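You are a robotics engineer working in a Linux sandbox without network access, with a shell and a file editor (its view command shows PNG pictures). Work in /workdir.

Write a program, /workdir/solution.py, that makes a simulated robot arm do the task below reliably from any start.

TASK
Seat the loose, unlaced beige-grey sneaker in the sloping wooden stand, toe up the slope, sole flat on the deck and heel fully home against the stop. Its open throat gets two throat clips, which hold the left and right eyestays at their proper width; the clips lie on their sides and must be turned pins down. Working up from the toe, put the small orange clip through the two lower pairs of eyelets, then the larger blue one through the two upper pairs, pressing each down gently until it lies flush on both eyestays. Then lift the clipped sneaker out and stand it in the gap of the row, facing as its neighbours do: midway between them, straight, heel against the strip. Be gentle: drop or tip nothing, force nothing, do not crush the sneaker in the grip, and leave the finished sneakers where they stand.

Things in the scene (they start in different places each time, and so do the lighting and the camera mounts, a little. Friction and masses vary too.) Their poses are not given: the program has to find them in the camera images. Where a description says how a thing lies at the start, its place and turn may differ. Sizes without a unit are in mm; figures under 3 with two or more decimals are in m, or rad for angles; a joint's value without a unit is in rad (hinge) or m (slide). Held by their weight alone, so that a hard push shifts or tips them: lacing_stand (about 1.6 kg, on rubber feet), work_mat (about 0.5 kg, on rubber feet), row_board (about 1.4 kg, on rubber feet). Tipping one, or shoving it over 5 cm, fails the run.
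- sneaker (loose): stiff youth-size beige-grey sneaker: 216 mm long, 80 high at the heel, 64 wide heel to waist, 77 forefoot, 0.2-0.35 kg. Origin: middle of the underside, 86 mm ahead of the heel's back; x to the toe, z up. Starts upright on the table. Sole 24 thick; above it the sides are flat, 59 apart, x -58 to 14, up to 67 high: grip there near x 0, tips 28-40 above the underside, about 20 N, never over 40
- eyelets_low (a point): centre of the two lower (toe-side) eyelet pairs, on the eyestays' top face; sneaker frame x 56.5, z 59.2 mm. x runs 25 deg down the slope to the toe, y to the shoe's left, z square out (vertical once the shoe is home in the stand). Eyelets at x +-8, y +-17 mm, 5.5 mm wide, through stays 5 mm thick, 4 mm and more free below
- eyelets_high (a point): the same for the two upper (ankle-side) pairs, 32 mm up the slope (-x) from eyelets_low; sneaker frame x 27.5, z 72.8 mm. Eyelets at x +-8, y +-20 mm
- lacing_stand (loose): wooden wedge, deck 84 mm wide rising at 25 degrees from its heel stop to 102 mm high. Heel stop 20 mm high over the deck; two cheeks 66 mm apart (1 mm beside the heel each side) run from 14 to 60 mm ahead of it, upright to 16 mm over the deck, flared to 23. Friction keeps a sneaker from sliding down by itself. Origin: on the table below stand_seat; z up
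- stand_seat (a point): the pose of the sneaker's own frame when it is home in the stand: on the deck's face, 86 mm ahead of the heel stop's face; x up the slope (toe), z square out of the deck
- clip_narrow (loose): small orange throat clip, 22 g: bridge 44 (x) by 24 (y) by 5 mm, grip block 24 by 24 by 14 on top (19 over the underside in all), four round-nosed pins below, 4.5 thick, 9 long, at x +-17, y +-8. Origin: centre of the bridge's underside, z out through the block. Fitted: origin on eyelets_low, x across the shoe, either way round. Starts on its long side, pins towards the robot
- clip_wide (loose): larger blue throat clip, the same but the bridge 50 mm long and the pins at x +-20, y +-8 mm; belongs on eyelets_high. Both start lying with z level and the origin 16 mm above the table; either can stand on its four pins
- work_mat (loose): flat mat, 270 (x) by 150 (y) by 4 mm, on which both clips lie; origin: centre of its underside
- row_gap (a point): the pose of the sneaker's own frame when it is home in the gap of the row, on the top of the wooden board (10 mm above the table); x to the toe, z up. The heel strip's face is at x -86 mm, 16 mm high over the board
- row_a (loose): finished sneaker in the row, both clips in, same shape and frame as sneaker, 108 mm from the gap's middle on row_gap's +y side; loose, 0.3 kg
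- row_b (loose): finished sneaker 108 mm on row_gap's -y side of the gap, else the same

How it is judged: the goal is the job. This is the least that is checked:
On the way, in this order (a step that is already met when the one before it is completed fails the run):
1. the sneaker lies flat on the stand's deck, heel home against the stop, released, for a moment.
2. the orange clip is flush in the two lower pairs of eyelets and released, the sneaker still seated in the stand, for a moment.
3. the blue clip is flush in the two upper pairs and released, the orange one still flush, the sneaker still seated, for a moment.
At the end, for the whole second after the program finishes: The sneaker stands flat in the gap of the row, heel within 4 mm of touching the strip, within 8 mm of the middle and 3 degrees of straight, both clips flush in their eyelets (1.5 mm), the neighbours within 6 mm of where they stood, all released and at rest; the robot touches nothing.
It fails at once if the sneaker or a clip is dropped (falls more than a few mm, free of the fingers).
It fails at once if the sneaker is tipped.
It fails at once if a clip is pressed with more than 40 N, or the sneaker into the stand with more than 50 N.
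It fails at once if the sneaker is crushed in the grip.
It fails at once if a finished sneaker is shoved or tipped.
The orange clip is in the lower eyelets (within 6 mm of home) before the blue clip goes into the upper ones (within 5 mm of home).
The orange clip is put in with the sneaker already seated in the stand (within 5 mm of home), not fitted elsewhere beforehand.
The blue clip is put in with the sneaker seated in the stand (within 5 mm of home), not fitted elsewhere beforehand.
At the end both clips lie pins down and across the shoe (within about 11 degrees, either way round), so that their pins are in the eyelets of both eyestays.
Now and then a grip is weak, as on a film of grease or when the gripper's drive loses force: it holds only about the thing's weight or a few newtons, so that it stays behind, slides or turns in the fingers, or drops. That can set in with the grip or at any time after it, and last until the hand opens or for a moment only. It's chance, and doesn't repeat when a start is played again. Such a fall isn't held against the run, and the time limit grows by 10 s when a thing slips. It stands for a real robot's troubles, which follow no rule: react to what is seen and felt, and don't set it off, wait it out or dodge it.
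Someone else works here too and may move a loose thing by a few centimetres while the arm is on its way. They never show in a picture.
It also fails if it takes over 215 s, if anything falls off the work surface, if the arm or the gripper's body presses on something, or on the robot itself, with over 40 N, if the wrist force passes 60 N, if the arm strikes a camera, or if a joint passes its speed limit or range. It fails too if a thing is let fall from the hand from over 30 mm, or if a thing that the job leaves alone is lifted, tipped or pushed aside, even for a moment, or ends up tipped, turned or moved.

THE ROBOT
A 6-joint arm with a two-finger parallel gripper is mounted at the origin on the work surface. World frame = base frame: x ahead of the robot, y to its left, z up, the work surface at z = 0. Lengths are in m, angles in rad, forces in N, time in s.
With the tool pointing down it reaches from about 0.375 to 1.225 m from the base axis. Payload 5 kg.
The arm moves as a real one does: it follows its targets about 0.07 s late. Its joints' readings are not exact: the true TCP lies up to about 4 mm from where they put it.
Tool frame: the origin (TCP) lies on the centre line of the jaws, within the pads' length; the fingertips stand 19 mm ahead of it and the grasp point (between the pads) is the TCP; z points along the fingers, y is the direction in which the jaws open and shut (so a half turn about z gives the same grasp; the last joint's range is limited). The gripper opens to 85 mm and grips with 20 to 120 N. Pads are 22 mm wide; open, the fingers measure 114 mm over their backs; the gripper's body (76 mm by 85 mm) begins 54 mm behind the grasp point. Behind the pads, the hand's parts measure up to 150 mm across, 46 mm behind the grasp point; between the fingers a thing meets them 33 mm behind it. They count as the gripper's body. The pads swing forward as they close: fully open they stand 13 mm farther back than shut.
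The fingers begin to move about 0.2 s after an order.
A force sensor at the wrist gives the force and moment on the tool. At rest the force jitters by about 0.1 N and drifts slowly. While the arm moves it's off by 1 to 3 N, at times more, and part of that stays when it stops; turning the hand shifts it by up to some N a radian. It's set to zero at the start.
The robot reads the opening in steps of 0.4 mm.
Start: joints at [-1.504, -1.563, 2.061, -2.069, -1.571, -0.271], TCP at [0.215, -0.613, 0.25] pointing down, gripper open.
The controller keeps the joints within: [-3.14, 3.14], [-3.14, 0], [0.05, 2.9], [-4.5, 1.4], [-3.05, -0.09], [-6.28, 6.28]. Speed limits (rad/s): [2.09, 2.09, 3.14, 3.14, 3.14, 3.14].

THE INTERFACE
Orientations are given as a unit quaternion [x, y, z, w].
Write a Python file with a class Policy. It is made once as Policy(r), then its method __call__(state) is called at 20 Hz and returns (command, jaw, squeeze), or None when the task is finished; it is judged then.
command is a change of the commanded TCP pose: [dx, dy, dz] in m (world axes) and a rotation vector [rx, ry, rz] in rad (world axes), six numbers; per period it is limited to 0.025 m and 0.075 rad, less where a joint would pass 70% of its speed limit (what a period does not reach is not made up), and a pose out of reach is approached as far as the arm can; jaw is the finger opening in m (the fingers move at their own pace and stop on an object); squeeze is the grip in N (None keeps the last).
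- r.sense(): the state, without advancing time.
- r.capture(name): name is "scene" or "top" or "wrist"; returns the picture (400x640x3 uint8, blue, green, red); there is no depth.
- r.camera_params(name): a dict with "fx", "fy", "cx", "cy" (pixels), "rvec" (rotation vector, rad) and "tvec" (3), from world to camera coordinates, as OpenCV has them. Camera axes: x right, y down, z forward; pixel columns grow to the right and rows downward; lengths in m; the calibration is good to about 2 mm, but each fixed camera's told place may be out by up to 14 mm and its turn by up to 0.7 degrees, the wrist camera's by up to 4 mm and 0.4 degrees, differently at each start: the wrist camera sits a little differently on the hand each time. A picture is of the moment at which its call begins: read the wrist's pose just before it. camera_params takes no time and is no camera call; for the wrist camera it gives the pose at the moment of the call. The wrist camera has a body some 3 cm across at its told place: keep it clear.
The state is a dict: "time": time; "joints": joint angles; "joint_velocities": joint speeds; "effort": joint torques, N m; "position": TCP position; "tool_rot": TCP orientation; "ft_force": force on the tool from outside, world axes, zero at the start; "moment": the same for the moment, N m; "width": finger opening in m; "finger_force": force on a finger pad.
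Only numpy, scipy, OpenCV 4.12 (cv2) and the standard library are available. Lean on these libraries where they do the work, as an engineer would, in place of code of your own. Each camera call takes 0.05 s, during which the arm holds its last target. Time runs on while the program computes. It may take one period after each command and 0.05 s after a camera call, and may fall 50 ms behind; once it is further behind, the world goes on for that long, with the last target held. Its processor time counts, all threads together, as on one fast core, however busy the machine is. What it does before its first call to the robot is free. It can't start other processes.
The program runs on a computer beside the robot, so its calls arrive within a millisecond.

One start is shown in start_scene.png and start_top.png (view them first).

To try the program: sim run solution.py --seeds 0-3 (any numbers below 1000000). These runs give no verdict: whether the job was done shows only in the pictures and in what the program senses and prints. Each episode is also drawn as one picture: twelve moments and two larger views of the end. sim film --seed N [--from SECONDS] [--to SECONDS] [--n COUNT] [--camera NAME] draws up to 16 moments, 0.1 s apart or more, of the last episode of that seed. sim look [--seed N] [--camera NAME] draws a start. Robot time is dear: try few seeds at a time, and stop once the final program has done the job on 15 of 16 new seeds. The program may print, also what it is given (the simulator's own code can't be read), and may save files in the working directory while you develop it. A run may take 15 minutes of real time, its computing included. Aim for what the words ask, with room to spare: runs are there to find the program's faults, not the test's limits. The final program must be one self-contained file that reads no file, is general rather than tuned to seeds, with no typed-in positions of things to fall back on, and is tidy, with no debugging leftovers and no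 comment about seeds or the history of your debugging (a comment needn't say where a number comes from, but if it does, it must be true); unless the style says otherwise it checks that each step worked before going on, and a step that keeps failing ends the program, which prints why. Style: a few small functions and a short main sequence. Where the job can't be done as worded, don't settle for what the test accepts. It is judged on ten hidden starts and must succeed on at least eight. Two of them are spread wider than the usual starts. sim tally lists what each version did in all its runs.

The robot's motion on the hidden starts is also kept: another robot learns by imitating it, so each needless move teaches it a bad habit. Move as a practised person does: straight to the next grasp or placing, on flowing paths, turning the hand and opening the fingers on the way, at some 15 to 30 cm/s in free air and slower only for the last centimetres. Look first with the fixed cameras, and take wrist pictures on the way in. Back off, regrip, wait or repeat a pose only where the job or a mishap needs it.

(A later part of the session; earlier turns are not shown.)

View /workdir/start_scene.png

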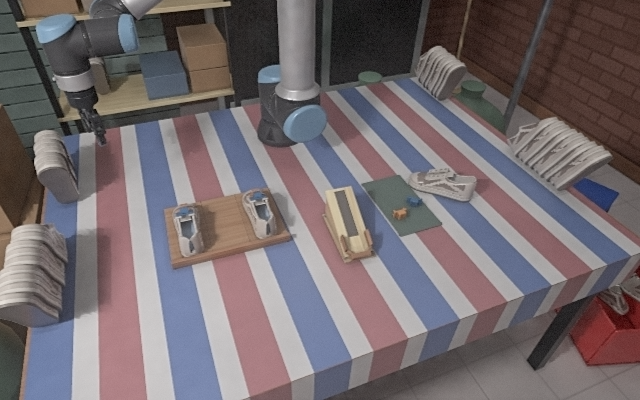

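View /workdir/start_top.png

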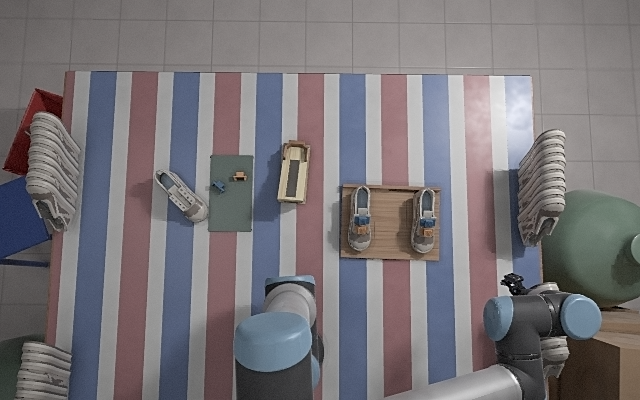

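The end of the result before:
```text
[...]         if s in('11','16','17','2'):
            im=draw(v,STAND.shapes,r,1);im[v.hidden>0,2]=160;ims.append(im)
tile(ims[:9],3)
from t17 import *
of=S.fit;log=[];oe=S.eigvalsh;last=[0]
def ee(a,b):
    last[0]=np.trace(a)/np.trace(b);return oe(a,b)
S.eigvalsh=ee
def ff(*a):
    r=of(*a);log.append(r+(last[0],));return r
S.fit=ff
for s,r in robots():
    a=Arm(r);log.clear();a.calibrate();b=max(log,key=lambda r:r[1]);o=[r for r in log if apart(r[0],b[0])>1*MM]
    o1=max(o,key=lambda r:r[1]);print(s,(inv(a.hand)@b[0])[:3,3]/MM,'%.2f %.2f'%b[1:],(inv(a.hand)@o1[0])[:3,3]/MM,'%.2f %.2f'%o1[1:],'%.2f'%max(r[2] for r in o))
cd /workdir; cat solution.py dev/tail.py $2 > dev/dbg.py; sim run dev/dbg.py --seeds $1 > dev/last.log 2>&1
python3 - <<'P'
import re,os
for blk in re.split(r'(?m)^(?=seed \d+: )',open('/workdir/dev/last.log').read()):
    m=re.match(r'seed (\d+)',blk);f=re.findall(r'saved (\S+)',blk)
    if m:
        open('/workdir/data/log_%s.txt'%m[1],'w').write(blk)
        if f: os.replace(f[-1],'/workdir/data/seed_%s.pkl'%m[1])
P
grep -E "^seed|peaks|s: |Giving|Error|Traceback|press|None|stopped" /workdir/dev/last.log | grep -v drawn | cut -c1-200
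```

```bash
cd /workdir && cat -n solution.py | sed -n 560,1100p
```

```bash
cd /workdir && cat dev/show.py dev/tail.py dev/ends.py; cat data/log_206.txt | cut -c1-220 | tail -70
```

```text
   560	        self.trail.extend([self.lead] * len(SMOOTHING))
   561	
   562	    def tick(self, count=1, guarded=False):
   563	        for _ in range(count):
   564	            self.trail.append(self.lead)
   565	            before, self.sent = self.sent, from_polar(SMOOTHING @ np.array(self.trail))
   566	            yield np.r_[self.sent[:3, 3] - before[:3, 3], rotation(self.sent @ inv(before))], self.jaw, self.squeeze
   567	            if self.watch_grip and not self.grips_firmly():
   568	                raise Slip("the grip has given way")
   569	            if guarded and norm(self.force) > 18 and self.force @ (self.sent - before)[:3, 3] < 0:
   570	                self.aim(shift(*self.force / norm(self.force) * MM) @ self.hand)
   571	                raise Mishap("the hand has run into something")
   572	
   573	    def move(self, pose, speed=FAST, until=0.0):
   574	        """Head for a pose. Returns in full flow, when the lead is there or the hand is within until of it."""
   575	        goal, share = polar_near(pose, self.lead), 0
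   576	        while share < 1 and apart(self.hand, pose) >= until:
   577	            way = goal - self.lead
   578	            duration = max(norm(way[:3] * (1, self.lead[0], 1)) / speed, norm(way[3:]) / TURN_RATE)
   579	            share = PERIOD / max(duration, PERIOD)
   580	            swing = joints(from_polar(self.lead + share * way)) - joints(from_polar(self.lead))
   581	            share /= max(1, np.max(np.abs(np.sin(swing)) / (JOINT_RATES * PERIOD)))
   582	            self.lead = self.lead + share * way
   583	            yield from self.tick(guarded=True)
   584	
   585	    def settle(self):
   586	        yield from self.tick(len(SMOOTHING), guarded=True)
   587	
   588	    def turning(self, hand):
   589	        """How far the hand has to turn to reach a pose."""
   590	        return norm((polar_near(hand, self.lead) - self.lead)[3:])
   591	
   592	    def press(self, axes, direction, force, travel, zero, speed=CREEP):
   593	        """Creep along a direction of the axes until pushed back by force, yielding sideways. False if it never is."""
   594	        self.watch_grip = False
   595	        along, start = axes[:3, :3] @ direction, self.sent
   596	        while (self.sent[:3, 3] - start[:3, 3]) @ along < travel:
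   597	            felt = self.force - zero
   598	            push = -felt @ along
   599	            if push > force:
   600	                self.aim(self.hand)
   601	                return True
   602	            side = felt + push * along
   603	            give = side * max(0, 1 - 0.7 / max(norm(side), 1e-6)) * 0.015 * MM
   604	            step = along * speed * PERIOD * np.clip(1 - push / force, 0.3, 1) + give.clip(-0.3 * MM, 0.3 * MM)
   605	            self.aim(shift(*step) @ self.sent)
   606	            yield from self.tick()
   607	        return False
   608	
   609	    def grip(self, width, squeeze):
   610	        """Come to rest and close on a thing of this width."""
   611	        yield from self.tick(4, guarded=True)
   612	        self.jaw, self.squeeze, widths = width - 12 * MM, squeeze, []
   613	        while len(widths) < 7 or (np.ptp(widths[-3:]) > 0.5 * MM and len(widths) < 40):
   614	            yield from self.tick()
   615	            widths.append(self.state["width"])
   616	        if abs(widths[-1] - width) > 4 * MM:
   617	            raise Mishap(f"the fingers closed to {widths[-1] / MM:.0f} mm instead of {width / MM:.0f}")
   618	        self.watch_grip = True
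   619	
   620	    def grips_firmly(self):
   621	        return self.state["finger_force"] > 0.75 * self.squeeze
   622	
   623	    def holds_something(self):
   624	        return self.state["width"] > self.jaw + 8 * MM
   625	
   626	    def release(self):
   627	        self.jaw, self.watch_grip = self.opening, False
   628	        for _ in range(20):
   629	            yield from self.tick()
   630	            if self.state["width"] > self.jaw - 8 * MM:
   631	                break
   632	
   633	    def look(self):
   634	        """A wrist picture with the fingers masked out."""
   635	        self.state = self.robot.sense()
   636	        view = capture(self.robot, "wrist", self.mount)
   637	        view.hide(fingers(self.state["width"]), self.hand)
   638	        return view
   639	
   640	    def calibrate(self):
   641	        """Find how the wrist camera sits on the hand from where it sees the pads."""
   642	        view, hand, shapes = capture(self.robot, "wrist"), self.hand, [(darkness, pads(self.state["width"]))]
   643	        view.hidden[335:] = 1
   644	        spread = np.r_[3 * MM, 3 * MM, 3 * MM, 0.02 * DEG, 0.02 * DEG, 0.2 * DEG]
   645	        guesses = grid((-3, 0, 3), (-3.6, -1.2, 1.2, 3.6), (-2, 2))
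   646	        fits = [fit(view, shapes, hand @ shift(*guess), hand, spread, (8, 4, 2)) for guess in guesses]
   647	        seen, _ = max(fits, key=lambda result: (apart(result[0], hand) < 6 * MM, result[1]))
   648	        self.mount = view.from_world @ seen @ inv(view.from_world @ hand)
   649	
   650	
   651	# ---------------------------------------------------------------- the job
   652	
   653	Grasp = namedtuple("Grasp", "hand width squeeze opening")  # hand: its pose in the frame of the thing
   654	Load = namedtuple("Load", "model bulk")
   655	SNEAKER_GRASP = Grasp(shift(z=50 * MM) @ FLIP, 59 * MM, 25, OPEN)
   656	HAND_SKIN = skin(HAND_BULK)
   657	LEANS = (47, 55, 62, 68)
   658	NUDGES = np.array([(0, 0), (0, 1), (0, -1), (1, 0), (-1, 0)]) * 1.5 * MM
   659	
   660	
   661	def clip_grasp(clip, lie, lean):
   662	    """A grasp that leans from the clip's z towards its y, with the pads just clear of its bridge and its far side."""
   663	    y = -9.5 + 18.5 * np.sin(lean) + 11 * abs(np.cos(lean))
   664	    z, width = (-8, 2 * clip.half_length) if lie is ON_BACK else (7.5 + 18.5 * np.cos(lean) + 11 * np.sin(lean), 24)
   665	    hand = shift(0, y * MM, z * MM) @ turn(x=-lean) @ turn(z=90 * DEG) @ FLIP
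   666	    return Grasp(hand, width * MM, 40, (width + 16) * MM)
   667	
   668	
   669	class Job:
   670	    """What is known of the scene, and the steps of the work."""
   671	
   672	    def __init__(self, robot):
   673	        self.robot, self.arm = robot, Arm(robot)
   674	        self.sneaker = self.seat = self.gap = self.mat = None
   675	        self.clips, self.fitted = {}, 0  # poses of the clips that lie loose, by name; number of clips in the sneaker
   676	        self.load = self.in_hand = None  # what the hand holds, and its pose in the hand
   677	
   678	    def survey(self):
   679	        """Find everything in the top camera's picture, masking each thing so that it isn't taken for the next."""
   680	        view = capture(self.robot, "top")
   681	        self.gap = find(view, ROW, shift(z=BOARD_TOP))
   682	        view.hide(corners(BOARD_BULK + ROW_BULK), self.gap)
   683	        self.seat = find(view, STAND, shift(z=SEAT_HEIGHT) @ turn(y=-SLOPE))
   684	        view.hide([DECK], self.seat)
   685	        self.mat, on_mat = find(view, MAT, np.eye(4)), copy.copy(view)
   686	        on_mat.hidden = view.hidden | (1 - view.silhouette([box((-150, 150), (-85, 85), (0, 25))], self.mat))
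   687	        for clip in CLIPS:
   688	            pose = self.clips[clip.model.name] = spot_clip(on_mat, clip, self.mat, 0.2, ON_SIDE, MAT_TOP)
   689	            if pose is None:
   690	                raise Stuck(f"the {clip.model.name} is not on the mat")
   691	            view.hide(corners(CLIP_BULK), pose)
   692	        self.sneaker = find(view, SNEAKER, np.eye(4))
   693	
   694	    # ---- getting about
   695	
   696	    def clearance(self, hands, ignore=()):
   697	        """The least gap between the hand, with its load, and the things around it."""
   698	        things = [(self.seat, STAND_BULK), (self.gap, BOARD_BULK + ROW_BULK)]
   699	        things += [(pose, CLIP_BULK) for name, pose in self.clips.items() if name not in ignore]
   700	        things += [] if self.sneaker is None or "sneaker" in ignore else [(self.sneaker, SNEAKER_BULK)]
   701	        body = np.vstack([HAND_SKIN, apply(self.in_hand, skin(self.load.bulk))]) if self.load else HAND_SKIN
   702	        points = np.vstack([apply(hand, body) for hand in hands])
   703	        return min(gap_to(apply(inv(pose), points), bulk) for pose, bulk in things)
   704	
   705	    def has_room(self, hand, clip, margin):
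   706	        """Whether the hand can come down to a clip at this pose without striking anything or over-folding the arm."""
   707	        way_in = [hand, hand @ shift(z=-0.04), shift(z=0.04) @ hand @ shift(z=-0.07)]
   708	        on_sneaker = hand[2, 3] > 2 * SEAT_HEIGHT
   709	        ignore = (clip.model.name, "sneaker") if on_sneaker else (clip.model.name,)
   710	        return (hand[2, 2] < -0.42 and max(joints(pose)[2] for pose in way_in) < 2.8 - 4 * margin
   711	                and self.clearance(way_in, ignore) > margin)
   712	
   713	    def travel(self, pose):
   714	        """Go to a pose, arching over whatever is in the way, and straight out of and into tight places."""
   715	        start = self.arm.lead
   716	        goal = polar_near(pose, start)
   717	        gaps = [self.clearance([end]) for end in (from_polar(start), pose)]
   718	        margin = np.clip(0.8 * min(gaps), 0.008, 0.02)
   719	        first, last = (0.2 if gap > margin else 0 for gap in gaps)
   720	        for rise in np.arange(0, 0.2, 0.02):
   721	            vias = start + np.outer((first, 1 - last), goal - start) + (0, 0, rise, 0, 0, 0)
   722	            ramps = [np.linspace(via, end, 3) for via, end, share in zip(vias, (start, goal), (first, last)) if share]
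   723	            if self.clearance(map(from_polar, np.vstack([np.linspace(*vias, 10)] + ramps))) >= margin:
   724	                break
   725	        for via in vias if rise else ():
   726	            yield from self.arm.move(from_polar(via))
   727	        yield from self.arm.move(pose)
   728	
   729	    def home_in(self, pose, far, near, see, name):
   730	        """Pass through the hand poses far(pose) and near(pose), correcting a thing's pose with a picture at each."""
   731	        yield from self.travel(far(pose))
   732	        for station, speed, distance, angle in ((far, EASY, 25 * MM, 25 * DEG), (near, GENTLE, 5 * MM, 6 * DEG)):
   733	            for _ in range(4):
   734	                yield from self.arm.move(station(pose), speed)
   735	                before, pose = pose, see(self.arm.look(), pose)
   736	                if pose is None:
   737	                    pose = before
   738	                    yield from self.arm.tick(2)
   739	                elif not differs(before, pose, distance, angle):
   740	                    break
   741	            else:
   742	                raise Mishap(f"the {name} is not where it was")
   743	        return pose
   744	
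   745	    # ---- holding things
   746	
   747	    def take(self, model, bulk, grasp, pose, speed):
   748	        yield from self.arm.move(pose @ grasp.hand, speed)
   749	        yield from self.arm.grip(grasp.width, grasp.squeeze)
   750	        self.load, self.in_hand = Load(model, bulk), inv(grasp.hand)
   751	
   752	    def holding_at(self, pose):
   753	        return pose @ inv(self.in_hand)
   754	
   755	    def holds_steady(self, view):
   756	        """Update the load's pose in the hand from a wrist picture, and mask the load out of the picture.
   757	
   758	        Returns whether it has stayed put between the pads, or None if it can't be seen.
   759	        """
   760	        hand, (model, bulk) = self.arm.hand, self.load
   761	        thought, middle = hand @ self.in_hand, shift(*model.marks[0][2].mean(0))
   762	        seen, steady = track_held(view, model, thought, hand), None
   763	        if seen is not None:
   764	            steady = not differs(thought @ middle, seen @ middle, 3 * MM, 4 * DEG)
   765	            self.in_hand = inv(hand) @ (halfway(thought, seen) if steady else seen)
   766	        view.hide(corners(bulk), hand @ self.in_hand)
   767	        return steady
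   768	
   769	    def check_hold(self, view):
   770	        if not self.holds_steady(view):
   771	            raise Slip(f"the {self.load.model.name} has slipped in the fingers")
   772	        return view
   773	
   774	    def let_go(self):
   775	        pose, self.load = self.arm.hand @ self.in_hand, None
   776	        yield from self.arm.release()
   777	        return pose
   778	
   779	    def put_down(self, place, axes):
   780	        """Lower the load onto a place, along the z of the axes, and let go. Returns where it was left."""
   781	        def above(height):
   782	            return self.holding_at(shift(*axes[:3, 2] * height) @ place)
   783	
   784	        arm = self.arm
   785	        height = max(0, (inv(axes) @ arm.hand @ self.in_hand)[2, 3])
   786	        if differs(above(height), arm.hand, 0.02, 45 * DEG):
   787	            height = 0.025
   788	            yield from self.travel(above(height))
   789	        yield from arm.move(above(min(height, 0.02)), EASY)
   790	        yield from arm.move(above(min(height, 0.007)), 0.04)
   791	        yield from arm.settle()
   792	        yield from arm.press(axes, (0, 0, -1), 3.5, 0.015, arm.force, 0.7 * CREEP)
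   793	        return (yield from self.let_go())
   794	
   795	    # ---- the sneaker
   796	
   797	    def pick_sneaker(self, lift):
   798	        arm, model, grasp = self.arm, THROATS[self.fitted], SNEAKER_GRASP
   799	        arm.jaw = arm.opening = grasp.opening
   800	        spread = KNOWN_HEIGHT if self.fitted else RESTING
   801	        pose = yield from self.home_in(
   802	            self.sneaker, lambda at: at @ shift(z=0.11) @ grasp.hand, lambda at: at @ shift(z=0.055) @ grasp.hand,
   803	            lambda view, at: track(view, model, at, spread=spread), model.name)
   804	        self.sneaker = pose
   805	        yield from self.take(model, SNEAKER_BULK, grasp, pose, GENTLE)
   806	        self.sneaker = None
   807	        yield from arm.move(self.holding_at(pose @ shift(*lift)), GENTLE)
   808	        self.check_hold(arm.look())
   809	
   810	    def nest_sneaker(self, home):
   811	        """Set the sole flat just ahead of its home, ease off, draw the heel back to the stop and let go."""
   812	        arm = self.arm
   813	        yield from arm.move(self.holding_at(home @ shift(x=6 * MM, z=28 * MM)), EASY)
   814	        self.check_hold(arm.look())
   815	        yield from arm.move(self.holding_at(home @ shift(x=5 * MM, z=9 * MM)), SLOW)
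   816	        yield from arm.move(self.holding_at(home @ shift(x=4.5 * MM, z=4 * MM)), 0.025)
   817	        yield from arm.settle()
   818	        zero = arm.force
   819	        yield from arm.press(home, (0, 0, -1), 6, 12 * MM, zero)
   820	        arm.aim(shift(*home[:3, 2] * 0.6 * MM) @ arm.hand)
   821	        yield from arm.tick(3)
   822	        yield from arm.press(home, (-1, 0, 0), 4, 12 * MM, zero)
   823	        left = yield from self.let_go()
   824	        yield from arm.move(arm.sent @ shift(z=-0.075), EASY)
   825	        self.sneaker = seen = track(arm.look(), THROATS[self.fitted], left)
   826	        if seen is None or differs(seen, home, 5 * MM, 2.5 * DEG):
   827	            raise Mishap("the sneaker does not stand where it should")
   828	        if (inv(home) @ seen)[0, 3] > 3 * MM or (inv(left) @ seen)[0, 3] > 2 * MM:
   829	            raise Mishap("the heel is not home")
   830	
   831	    def is_over(self, home):
   832	        return norm((inv(home) @ self.arm.hand @ self.in_hand)[:2, 3] * (0.5, 1)) < 0.02
   833	
   834	    def sight_stand(self):
   835	        """Bring the sneaker over the stand from the side, where it doesn't hide the deck from the camera."""
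   836	        arm = self.arm
   837	        side, sightings = np.sign((inv(self.seat) @ arm.hand)[1, 3]), 0
   838	        yield from self.travel(self.holding_at(self.seat @ shift(0.015, side * 0.13, 0.06)))
   839	        for distance in (0.128, 0.1):
   840	            yield from arm.move(self.holding_at(self.seat @ shift(0.015, 0, 0.05)), EASY, distance)
   841	            seat = track(self.check_hold(arm.look()), STAND, self.seat, spread=KNOWN_HEIGHT)
   842	            if seat is not None:
   843	                self.seat, sightings = seat, sightings + 1
   844	        if not sightings:
   845	            self.seat = find(capture(self.robot, "scene"), STAND, shift(z=SEAT_HEIGHT) @ turn(y=-SLOPE))
   846	            raise Mishap("the stand is not where it was")
   847	
   848	    def seat_sneaker(self):
   849	        if not self.load:
   850	            yield from self.pick_sneaker((0, 0, 0.055))
   851	        if not self.is_over(self.seat):
   852	            yield from self.sight_stand()
   853	        yield from self.arm.move(self.holding_at(self.seat @ shift(0.008, 0, 0.045)), EASY)
   854	        yield from self.nest_sneaker(self.seat)
   855	
   856	    def shelve_sneaker(self):
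   857	        if not self.load:
   858	            yield from self.pick_sneaker((0.012, 0, 0.045))
   859	        self.gap = yield from self.home_in(
   860	            self.gap, lambda at: self.holding_at(at @ shift(0.008, 0, 0.125)),
   861	            lambda at: self.holding_at(at @ shift(0.008, 0, 0.09)),
   862	            lambda view, at: track(self.check_hold(view), NEIGHBOURS, at), NEIGHBOURS.name)
   863	        yield from self.nest_sneaker(self.gap)
   864	
   865	    def refuge(self, view):
   866	        """The nearest place where the sneaker in the hand can be stood."""
   867	        if self.is_over(self.seat):
   868	            return self.seat @ shift(x=5 * MM)
   869	        if self.is_over(self.gap):
   870	            if (gap := track(view, NEIGHBOURS, self.gap)) is not None:
   871	                self.gap = gap
   872	            return self.gap @ shift(x=8 * MM)
   873	        now = self.arm.hand @ self.in_hand
   874	        below = frame((*now[:2, 3], 0), (0, 0, heading(now[:3, 1]) - 90 * DEG))
   875	        for offset in sorted(grid(range(-300, 301, 30), range(-300, 301, 30), (0,)), key=norm):
   876	            place = shift(*offset) @ below
   877	            hand = self.holding_at(place)
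   878	            if place[0, 3] < 0.8 and joints(hand)[2] < 2.65 and self.clearance([hand]) > 0.012:
   879	                return place
   880	        raise Stuck("there is no room to put the sneaker down")
   881	
   882	    # ---- the clips
   883	
   884	    def choose_grasp(self, clip, pose, leans, margins=(0.015, 0.009)):
   885	        """The first of the leans that has room, as (grasp, the clip's pose the way round that it is for), or None."""
   886	        lie = lie_of(pose)
   887	        ways = [pose] if lie is ON_SIDE else [pose, pose @ turn(z=np.pi)]
   888	        for margin, lean in itertools.product(margins, leans):
   889	            grasp = clip_grasp(clip, lie, lean * DEG)
   890	            for way in sorted(ways, key=lambda at: self.arm.turning(at @ grasp.hand)):
   891	                if self.has_room(way @ grasp.hand, clip, margin):
   892	                    return grasp, way
   893	        return None
   894	
   895	    def see_clip(self, view, clip, near, radius, lies, floor):
   896	        if floor < SEAT_HEIGHT:
   897	            view.hide([DECK] + corners(SNEAKER_BULK), self.seat)
   898	        view.hide(corners(BOARD_BULK + ROW_BULK), self.gap)
   899	        pose = track_clip(view, clip, near, radius, lies, floor)
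   900	        if pose is not None:
   901	            self.clips[clip.model.name] = pose
   902	        return pose
   903	
   904	    def pick_clip(self, clip, grasp, pose, lift):
   905	        arm, name = self.arm, clip.model.name
   906	
   907	        def see(view, near):
   908	            lie = lie_of(near)
   909	            seen = self.see_clip(view, clip, near, 0.08, [lie], near[2, 3] - lie[2, 3])
   910	            if seen is None:
   911	                return None
   912	            for other in self.clips.keys() - {name}:  # the top camera has put both clips off by the same amount
   913	                self.clips[other] = shift(*(seen - near)[:2, 3]) @ self.clips[other]
   914	            if lie is not ON_SIDE and seen[:3, 0] @ near[:3, 0] < 0:
   915	                seen = seen @ turn(z=np.pi)
   916	            if not self.has_room(seen @ grasp.hand, clip, 0.004):
   917	                raise NoRoom(f"there is no room for the hand at the {name}")
   918	            return seen
   919	
   920	        arm.jaw = arm.opening = grasp.opening
   921	        pose = yield from self.home_in(
   922	            pose, lambda at: shift(z=0.04) @ at @ grasp.hand @ shift(z=-0.07),
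   923	            lambda at: shift(z=0.005) @ at @ grasp.hand @ shift(z=-0.03), see, name)
   924	        yield from self.take(clip.model, CLIP_BULK, grasp, pose, SLOW)
   925	        del self.clips[name]
   926	        yield from arm.move(shift(z=lift) @ arm.sent, EASY)
   927	        self.check_hold(arm.look())
   928	
   929	    def lay_clip(self, clip):
   930	        """Put the clip in the hand down on the mat, the nearest way that leaves it handy for fitting."""
   931	        now = self.arm.hand @ self.in_hand
   932	        spots = [(inv(self.mat) @ now)[:2, 3].clip((-0.105, -0.045), (0.105, 0.045))]
   933	        spots += list(grid((-100, -50, 0, 50, 100), (-40, 40), (0,))[:, :2])
   934	        yaws = heading((inv(self.mat) @ now)[:3, 0]) + np.arange(12) * 30 * DEG
   935	        places = [self.mat @ shift(*spot, MAT_TOP) @ turn(z=yaw) @ lie
   936	                  for spot, yaw, lie in itertools.product(spots, yaws, (ON_SIDE, ON_PINS))]
   937	        for place in sorted(places, key=lambda at: self.arm.turning(self.holding_at(at)) + 6 * apart(at, now)):
   938	            hand = self.holding_at(place)
   939	            if self.has_room(hand, clip, 0.015) and self.choose_grasp(clip, place, LEANS[:1], (0.026,)):
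   940	                self.clips[clip.model.name] = yield from self.put_down(place, upright(place))
   941	                return
   942	        raise Stuck(f"there is no room to put the {clip.model.name} down")
   943	
   944	    def fetch_clip(self, clip):
   945	        """Take a clip with the hand leaning as it must for fitting; first turn it on the mat if it can't be had so."""
   946	        arm, name = self.arm, clip.model.name
   947	        lie = lie_of(self.clips[name])
   948	        choice = lie is not ON_BACK and self.choose_grasp(clip, self.clips[name], LEANS)
   949	        if not choice:
   950	            leans = (135, 150) if lie is ON_BACK else (90,) if lie is ON_SIDE else (0,)
   951	            if choice := self.choose_grasp(clip, self.clips[name], leans, (0.005,)):
   952	                yield from self.pick_clip(clip, *choice, lift=0.025)
   953	                yield from self.lay_clip(clip)
   954	                yield from arm.move(shift(z=0.01) @ arm.sent @ shift(z=-0.03), EASY)
   955	                choice = self.choose_grasp(clip, self.clips[name], LEANS)
   956	        if not choice:
   957	            raise Stuck(f"the hand can't get at the {name}")
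   958	        yield from self.pick_clip(clip, *choice, lift=0.04)
   959	
   960	    def press_clip(self, clip, home):
   961	        """Press the clip into the eyelets, trying a little to each side if its pins land on the rims."""
   962	        arm, pins = self.arm, clip.model.shapes[0][1][2:]
   963	        for nudge in NUDGES:
   964	            yield from arm.move(self.holding_at(home @ shift(*nudge, 11 * MM)), 0.04)
   965	            yield from arm.settle()
   966	            yield from arm.press(home, (0, 0, -1), 5, 15 * MM, arm.force)
   967	            view = arm.look()
   968	            view.hide([pin for pin in pins if pin[0, 1] > 0], home)
   969	            steady = self.holds_steady(view)
   970	            if steady is not None and not differs(arm.hand @ self.in_hand, home, 3 * MM, 5 * DEG):
   971	                return
   972	            if not steady:
   973	                raise Slip(f"the {clip.model.name} has slipped in the fingers")
   974	        raise Mishap(f"the pins of the {clip.model.name} missed the eyelets")
   975	
   976	    def fit_clip(self, clip):
   977	        def above(height):
   978	            return lambda sneaker: self.holding_at(sneaker @ clip.home @ shift(z=height))
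   979	
   980	        arm, model = self.arm, THROATS[self.fitted]
   981	        if not self.load:
   982	            yield from self.fetch_clip(clip)
   983	        self.sneaker = yield from self.home_in(
   984	            self.sneaker, above(0.065), above(0.03),
   985	            lambda view, at: track(self.check_hold(view), model, at), model.name)
   986	        yield from arm.move(above(0.02)(self.sneaker), GENTLE)
   987	        yield from self.press_clip(clip, self.sneaker @ clip.home)
   988	        yield from self.let_go()
   989	        self.fitted += 1
   990	        yield from arm.move(shift(z=0.04) @ arm.sent @ shift(z=-0.03), EASY)
   991	
   992	    # ---- mishaps
   993	
   994	    def look_for(self, clip, near):
   995	        """Find a clip, or else the sneaker, that has got away: from where the hand is, then from higher up."""
   996	        arm, name = self.arm, clip.model.name if clip else "sneaker"
   997	        for centre, height in ((None, 0), (near, 0.22), (near, 0.38), (self.mat, 0.38)):
   998	            if centre is not None:
   999	                vantage = frame((*centre[:2, 3], height), (0, 0, arm.lead[5])) @ FLIP @ shift(x=0.02)
  1000	                yield from self.travel(vantage)
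  1001	            yield from arm.settle()
  1002	            view = arm.look()
  1003	            if clip:
  1004	                home = self.sneaker @ clip.home
  1005	                if any(self.see_clip(view, clip, at, radius, LIES, floor) is not None
  1006	                       for at, radius, floor in ((home, 0.05, home[2, 3]), (near, 0.5, MAT_TOP))):
  1007	                    return
  1008	            elif (pose := track_fallen(view, THROATS[self.fitted], near)) is not None:
  1009	                self.sneaker = pose
  1010	                return
  1011	        raise Stuck(f"the {name} can't be found, or lies so that it can't be taken")
  1012	
  1013	    def recover(self, mishap, clip):
  1014	        """Put down what is slipping, back off, and look where the thing now is.
  1015	
  1016	        A load that is still held well is only raised a little; a sneaker that has come to rest in the
  1017	        fingers right over its place is kept.
  1018	        """
  1019	        arm = self.arm
  1020	        arm.watch_grip = self.load is not None and not isinstance(mishap, Slip)
  1021	        yield from arm.settle()
  1022	        if arm.watch_grip:
  1023	            yield from arm.move(shift(z=0.03) @ arm.sent, SLOW)
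  1024	            return
  1025	        near = arm.hand
  1026	        if self.load and arm.holds_something():
  1027	            if clip and apart(arm.hand, self.sneaker @ clip.home) < 0.06:
  1028	                yield from arm.move(shift(z=0.025) @ arm.sent, SLOW)
  1029	            view = arm.look()
  1030	            steady = self.holds_steady(view) and arm.grips_firmly()
  1031	            if clip:
  1032	                yield from self.lay_clip(clip)
  1033	            elif steady and self.is_over(self.gap if self.fitted else self.seat):
  1034	                arm.watch_grip = True
  1035	                return
  1036	            else:
  1037	                place = self.refuge(view)
  1038	                yield from self.put_down(place, place)
  1039	            near = arm.hand
  1040	        self.load = None
  1041	        yield from arm.release()
  1042	        yield from arm.move(shift(z=0.03) @ arm.sent @ shift(z=-0.06), EASY)
  1043	        yield from self.look_for(clip, near)
  1044	
  1045	    def persist(self, step, clip=None):
  1046	        """Do a step, recovering from mishaps, up to a few times."""
  1047	        mishap = None
  1048	        for _ in range(6):
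  1049	            try:
  1050	                if mishap and not isinstance(mishap, NoRoom):
  1051	                    yield from self.recover(mishap, clip)
  1052	                return (yield from step(clip) if clip else step())
  1053	            except Mishap as latest:
  1054	                mishap = latest
  1055	                print(f"{self.arm.state['time']:.1f} s: {mishap}")
  1056	        raise Stuck(f"a step keeps failing: {mishap}")
  1057	
  1058	    def run(self):
  1059	        try:
  1060	            self.survey()
  1061	            self.arm.calibrate()
  1062	            yield from self.persist(self.seat_sneaker)
  1063	            for clip in CLIPS:
  1064	                yield from self.persist(self.fit_clip, clip)
  1065	            yield from self.persist(self.shelve_sneaker)
  1066	        except Stuck as stuck:
  1067	            print(f"Giving up: {stuck}")
  1068	        self.arm.watch_grip = False
  1069	        yield from self.arm.tick(len(SMOOTHING))
  1070	
  1071	
  1072	class Policy:
  1073	    def __init__(self, r):
  1074	        self.job = Job(r)
  1075	        self.commands = self.job.run()
  1076	
  1077	    def __call__(self, state):
  1078	        self.job.arm.state = state
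  1079	        return next(self.commands, None)
```

```text
from u import *
def load(seed):
    V,F,T=pickle.load(open('/workdir/data/seed_%s.pkl'%seed,'rb'));return V,F,T
def view(d): return View(d['im'],d['focal'],d['centre'],d['fw'])
def render(V,F,i,k):
    v=view(V[i]);im=draw(v,[],None,k)
    for f in F:
        if f['view']==i:
            v.hidden=np.unpackbits(f['hidden']).reshape(400,640);draw(v,[(0,p) for p in f['parts']],f['pose'],k,im,(0,255,0) if f['q']>.5 else (0,0,255))
    cv2.putText(im,'%d t%.1f'%(i,V[i]['t']),(5,20),0,.7,(0,255,255),2);return im
if __name__=='__main__':
    V,F,T=load(sys.argv[1]);ids=[int(a) for a in sys.argv[2:]]
    if ids: tile([render(V,F,i,1.5 if len(ids)>2 else 3) for i in ids],2 if len(ids)>2 else 1)
    else: tile([cv2.resize(render(V,F,i,1),None,fx=.62,fy=.62,interpolation=cv2.INTER_AREA) for i in range(2,len(V))],5)

# ---- development recorder
import pickle as _pk, time as _tm, sys as _sys, traceback as _tb
np.set_printoptions(precision=1,suppress=True,linewidth=170)
_G=dict(views=[],fits=[],trace=[],job=None)
def _t(): return _G['job'].arm.state['time']
def _d(a,b):
    e=inv(a)@b; return '%s %s'%(e[:3,3]/MM,rotation(e)/DEG)
_cap=capture
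def capture(robot,name,mount=np.eye(4)):
    v=_cap(robot,name,mount); v.idx=len(_G['views']); _G['views'].append(dict(v=v,t=_t(),name=name,hand=_G['job'].arm.hand)); return v
_fit=fit
def fit(view,shapes,pose,pivot,spread,*a):
    r=_fit(view,shapes,pose,pivot,spread,*a)
    _G['fits'].append(dict(view=view.idx,parts=[p for _,p in shapes],tests=[([k for k in ('ORANGE','BLUE','darkness','on_plain','off_plain') if globals()[k] is t]+[None])[0] for t,_ in shapes],start=pose,pivot=pivot,spread=spread,pose=r[0],q=r[1],hidden=np.packbits(view.hidden))); return r
_search=search
def search(*a):
    r=_search(*a); _G['score']=r[1]; return r
def _q(): return 'v%d s%.2f q%.2f'%(len(_G['views'])-1,_G.get('score',0),max([f['q'] for f in _G['fits'][_G.get('n',0):]]+[0]))
_track=track
def track(view,model,pose,*a,**k):
    t=_tm.process_time(); _G['n']=len(_G['fits']); r=_track(view,model,pose,*a,**k); print('%.2f  track %s'%(_t(),model.name),_q(),None if r is None else _d(pose,r)+' z%.1f'%(r[2,3]/MM),'%dms'%(1e3*(_tm.process_time()-t))); return r
_th=track_held
def track_held(view,model,pose,hand):
    t=_tm.process_time(); _G['n']=len(_G['fits']); r=_th(view,model,pose,hand); print('%.2f  held %s'%(_t(),model.name),_q(),None if r is None else _d(pose,r),'%dms'%(1e3*(_tm.process_time()-t))); return r
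_sc=Job.see_clip
def _see(s,view,clip,pose,*a):
    t=_tm.process_time(); _G['n']=len(_G['fits']); r=_sc(s,view,clip,pose,*a); print('%.2f  see %s'%(_t(),clip.model.name),_q(),None if r is None else _d(pose,r)+' z%.1f'%(r[2,3]/MM),'%dms'%(1e3*(_tm.process_time()-t))); return r
Job.see_clip=_see
_press=Arm.press
def _p(s,axes,direction,force,travel,zero,*a,**k):
    h=s.hand; r=yield from _press(s,axes,direction,force,travel,zero,*a,**k)
    print('%.2f  press'%_t(),direction,r,'moved',axes[:3,:3].T@(s.hand[:3,3]-h[:3,3])/MM,'F',axes[:3,:3].T@(s.force-zero),'lag',axes[:3,:3].T@(s.sent[:3,3]-s.hand[:3,3])/MM); return r
Arm.press=_p
_grip=Arm.grip
def _g(s,*a):
    yield from _grip(s,*a); print('%.2f  grip w%.1f f%.1f'%(_t(),s.state['width']/MM,s.state['finger_force']),'off',_d(s.sent,s.hand),'F',s.force,'q',s.state['joints'])
Arm.grip=_g
_P=Policy
class Policy(_P):
    def __call__(s,st):
        _G['job']=s.job; a=s.job.arm
        try: c=_P.__call__(s,st)
        except Exception: print(_tb.format_exc()); c=None
        _G['trace'].append(dict(st=st,sent=a.sent,jaw=a.jaw,cmd=None if c is None else c[0]))
        if c is None or (len(_G['trace'])>1 and abs(st['ft_force']).max()>40 and not _G.get('saved')):
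            _G['saved']=1
            V=[dict(t=d['t'],name=d['name'],hand=d['hand'],im=d['v'].image.astype('u1'),focal=d['v'].focal,centre=d['v'].centre,fw=d['v'].from_world) for d in _G['views']]
            f='/workdir/data/run_%d.pkl'%(_tm.time_ns()%10**12); _pk.dump((V,_G['fits'],_G['trace']),open(f,'wb')); print('saved',f)
        return c
import cv2,glob,sys,os,numpy as np
ims=[]
for s in range(int(sys.argv[1]),int(sys.argv[2])+1):
    f=max(glob.glob('/workdir/pics/film_*_%d.png'%s),key=os.path.getmtime);im=cv2.imread(f)[675:]
    im=np.hstack([im[:,:600],cv2.resize(im[100:325,830:1110],(400,450*400//560+0))[:0].reshape(0,400,3) if 0 else cv2.resize(im[60:340,780:1130],(562,450))[:,81:481]]);cv2.putText(im,str(s),(500,440),0,1,(0,255,255),2);ims.append(im)
cv2.imwrite('/workdir/pics/'+sys.argv[3],np.vstack([np.hstack(ims[i:i+2]) for i in range(0,len(ims),2)]))
    19.78  held orange clip v14 s1.00 q0.93 [-0.   0.1 -0.1] [-0.2 -0.1  0.1] 7ms
    19.78  track sneaker v14 s1.00 q0.93 [-0.7  0.1  0.1] [-0.1  0.  -0.3] z49.5 15ms
    21.88  press (0, 0, -1) True moved [  0.1   0.  -10.8] F [-0.9 -0.2 11.3] lag [-0.  -0.  -0.7]
    21.88  held orange clip v15 s1.00 q0.89 [ 0.1 -0.7 -0. ] [ 0.1 -0.   0. ] 8ms
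    24.23  see blue clip v16 s1.00 q0.75 [ 3.2  1.1 -1.1] [-0.  2.  0.] z17.1 47ms
    24.88  see blue clip v17 s1.00 q0.76 [-1.1 -0.   1.3] [-0.  -0.8  0. ] z17.1 48ms
    26.08  grip w22.5 f39.0 off [ 0.   0.1 -0.1] [ 0.1 -0.6  1.2] F [-0.6 -1.2  3.3] q [-0.2 -1.2  2.1 -2.1 -0.9 -2.2]
    26.33  held blue clip v18 s1.00 q0.86 [-0.4  0.5 -0. ] [0.3 0.5 0.2] 7ms
    27.93  held blue clip v19 s1.00 q0.93 [ 0.   0.1 -0.4] [0.  0.3 0.2] 7ms
    27.93  track sneaker v19 s0.68 q0.76 [ 2.3  0.8 -0.1] [-0.6 -0.3 -1.2] z50.3 48ms
    28.28  held blue clip v20 s0.68 q0.98 [-0.   0.  -0.2] [0.  0.3 0.2] 11ms
    28.28  track sneaker v20 s0.68 q0.88 [-1.6 -0.6  0.2] [0.7 0.  1.2] z49.9 12ms
    30.38  press (0, 0, -1) True moved [  0.    0.  -10.7] F [-0.2 -0.5  6.3] lag [-0.  -0.  -0.6]
    30.38  held blue clip v21 s0.68 q0.85 [-0.   0.2 -0.1] [0.  0.2 0.1] 11ms
    33.58  track sneaker v22 s0.99 q0.77 [-0.1 -0.5 -0.4] [-0.3  0.2 -0.5] z49.5 39ms
    34.13  track sneaker v23 s0.99 q0.80 [ 0.4  0.3 -0.8] [0.  0.  0.2] z48.9 39ms
    35.38  grip w58.8 f27.8 off [-0.1  0.  -0.2] [ 0.1 -0.5  1. ] F [0.1 1.8 3.5] q [-0.3 -1.3  2.1 -1.9 -1.8  2.7]
    35.78  held sneaker v24 s0.99 q0.90 [-0.5 -0.2  1.1] [-0.   0.4  1.1] 13ms
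    37.13  held sneaker v25 s0.99 q0.81 [ 0.4 -0.2  1.7] [-0.3  0.3  0.6] 14ms
    37.13  track row v25 s0.70 q0.71 [-10.9  -6.9  -0.8] [-0.1 -0.   0.2] z9.2 57ms
    37.53  held sneaker v26 s0.70 q0.82 [0.2 0.  0.4] [-0.3  0.1  0.1] 11ms
    37.53  track row v26 s1.00 q0.79 [-0.5 -2.   1.3] [-0.3 -0.   0.2] z10.4 55ms
    37.98  held sneaker v27 s1.00 q0.79 [0.2 0.2 0.2] [ 0.  -0.   0.1] 11ms
    39.43  press (0, 0, -1) True moved [-0.1  0.  -3.3] F [1.6 0.1 7.6] lag [-0.2  0.1 -0.4]
    40.18  press (-1, 0, 0) True moved [-4.2 -0.1  0.2] F [4.6 0.7 2.2] lag [-0.7  0.1  0.2]
    41.03  track sneaker v28 s0.88 q0.71 [1.  0.2 0.2] [ 0.2 -0.9 -1. ] z11.7 55ms
    41.0 s: the sneaker does not stand where it should
    43.20  track sneaker v30 s0.99 q0.80 [-0.7  1.5  0.5] [ 2.2  0.8 -0.3] z7.5 44ms
    43.75  track sneaker v31 s0.99 q0.82 [0.3 2.7 0.9] [-0.1 -0.1 -0.3] z8.4 15ms
    45.00  grip w58.8 f26.6 off [-0.1 -0.1 -0.1] [ 0.1 -0.5  1. ] F [-1.3  1.   4.7] q [-0.7 -1.4  2.4 -2.5 -1.6  2.7]
    45.40  held sneaker v32 s0.99 q0.79 [ 0.5 -0.1  2. ] [-0.2 -0.4  0.8] 15ms
    46.35  held sneaker v33 s0.99 q0.79 [ 0.4 -0.5  0.9] [-0.4 -0.3  0.6] 11ms
    46.35  track row v33 s0.57 q0.55 [ 0.5  1.1 -0.6] [0.4 0.  0.1] z9.9 49ms
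    46.75  held sneaker v34 s0.57 q0.75 [ 0.2 -0.2  0.5] [-0.  -0.1  0.3] 11ms
    46.75  track row v34 s0.66 q0.37 None 51ms
    46.95  held sneaker v35 s0.66 q0.76 [ 0.3 -0.3 -0.1] [-0.2 -0.3  0.2] 11ms
    46.95  track row v35 s0.64 q0.38 None 59ms
    47.1 s: the hand has run into something
    48.10  held sneaker v36 s0.64 q0.70 [ 3.2 -0.7  0.3] [-0.4 -3.4 -0.4] 32ms
    48.1 s: the sneaker has slipped in the fingers
    48.55  held sneaker v37 s0.64 q0.75 [-0.2 -0.3  0. ] [-0.3  0.1  0. ] 10ms
    48.70  held sneaker v38 s0.64 q0.67 [ 0.  -0.2 -0. ] [-0.1 -0.   0.1] 26ms
    48.70  track row v38 s0.63 q0.41 None 51ms
    48.90  held sneaker v39 s0.63 q0.71 [-0.1 -0.1  0.2] [-0.1  0.1  0. ] 31ms
    48.90  track row v39 s0.63 q0.39 None 54ms
    49.10  held sneaker v40 s0.63 q0.64 [-0.  -0.3  0. ] [-0.2  0.   0.1] 31ms
    49.10  track row v40 s0.64 q0.37 None 58ms
    49.30  held sneaker v41 s0.64 q0.71 [-0.  -0.2  0.2] [-0.1  0.1  0.1] 27ms
    49.30  track row v41 s0.65 q0.39 None 58ms
    49.5 s: the row is not where it was
    50.50  held sneaker v42 s0.65 q0.63 [0.  0.  0.1] [0.  0.  0.1] 34ms
    50.50  track row v42 s0.63 q0.39 None 54ms
    50.70  held sneaker v43 s0.63 q0.62 [-0.1 -0.2  0.1] [-0.1  0.1  0. ] 38ms
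    50.70  track row v43 s0.63 q0.37 None 62ms
    50.90  held sneaker v44 s0.63 q0.64 [-0.  0.  0.] [-0.1  0.  -0. ] 37ms
    50.90  track row v44 s0.65 q0.40 None 51ms
    51.10  held sneaker v45 s0.65 q0.70 [-0.  -0.1  0.1] [-0.1  0.   0. ] 37ms
    51.10  track row v45 s0.65 q0.37 None 56ms
    51.2 s: the row is not where it was
    52.30  held sneaker v46 s0.65 q0.65 [0.  0.1 0. ] [0.1 0.  0. ] 31ms
    52.30  track row v46 s0.62 q0.42 None 58ms
    52.50  held sneaker v47 s0.62 q0.66 [ 0.2 -0.  -0.1] [ 0.1 -0.1  0.1] 32ms
    52.50  track row v47 s0.63 q0.35 None 53ms
    52.70  held sneaker v48 s0.63 q0.63 [0.  0.1 0. ] [ 0. -0. -0.] 34ms
    52.70  track row v48 s0.65 q0.37 None 59ms
    52.90  held sneaker v49 s0.65 q0.69 [ 0.  -0.  -0.1] [-0. -0. -0.] 31ms
    52.90  track row v49 s0.65 q0.37 None 57ms
    53.0 s: the row is not where it was
    Giving up: a step keeps failing: the row is not where it was
    saved /workdir/data/run_549292133815.pkl
```

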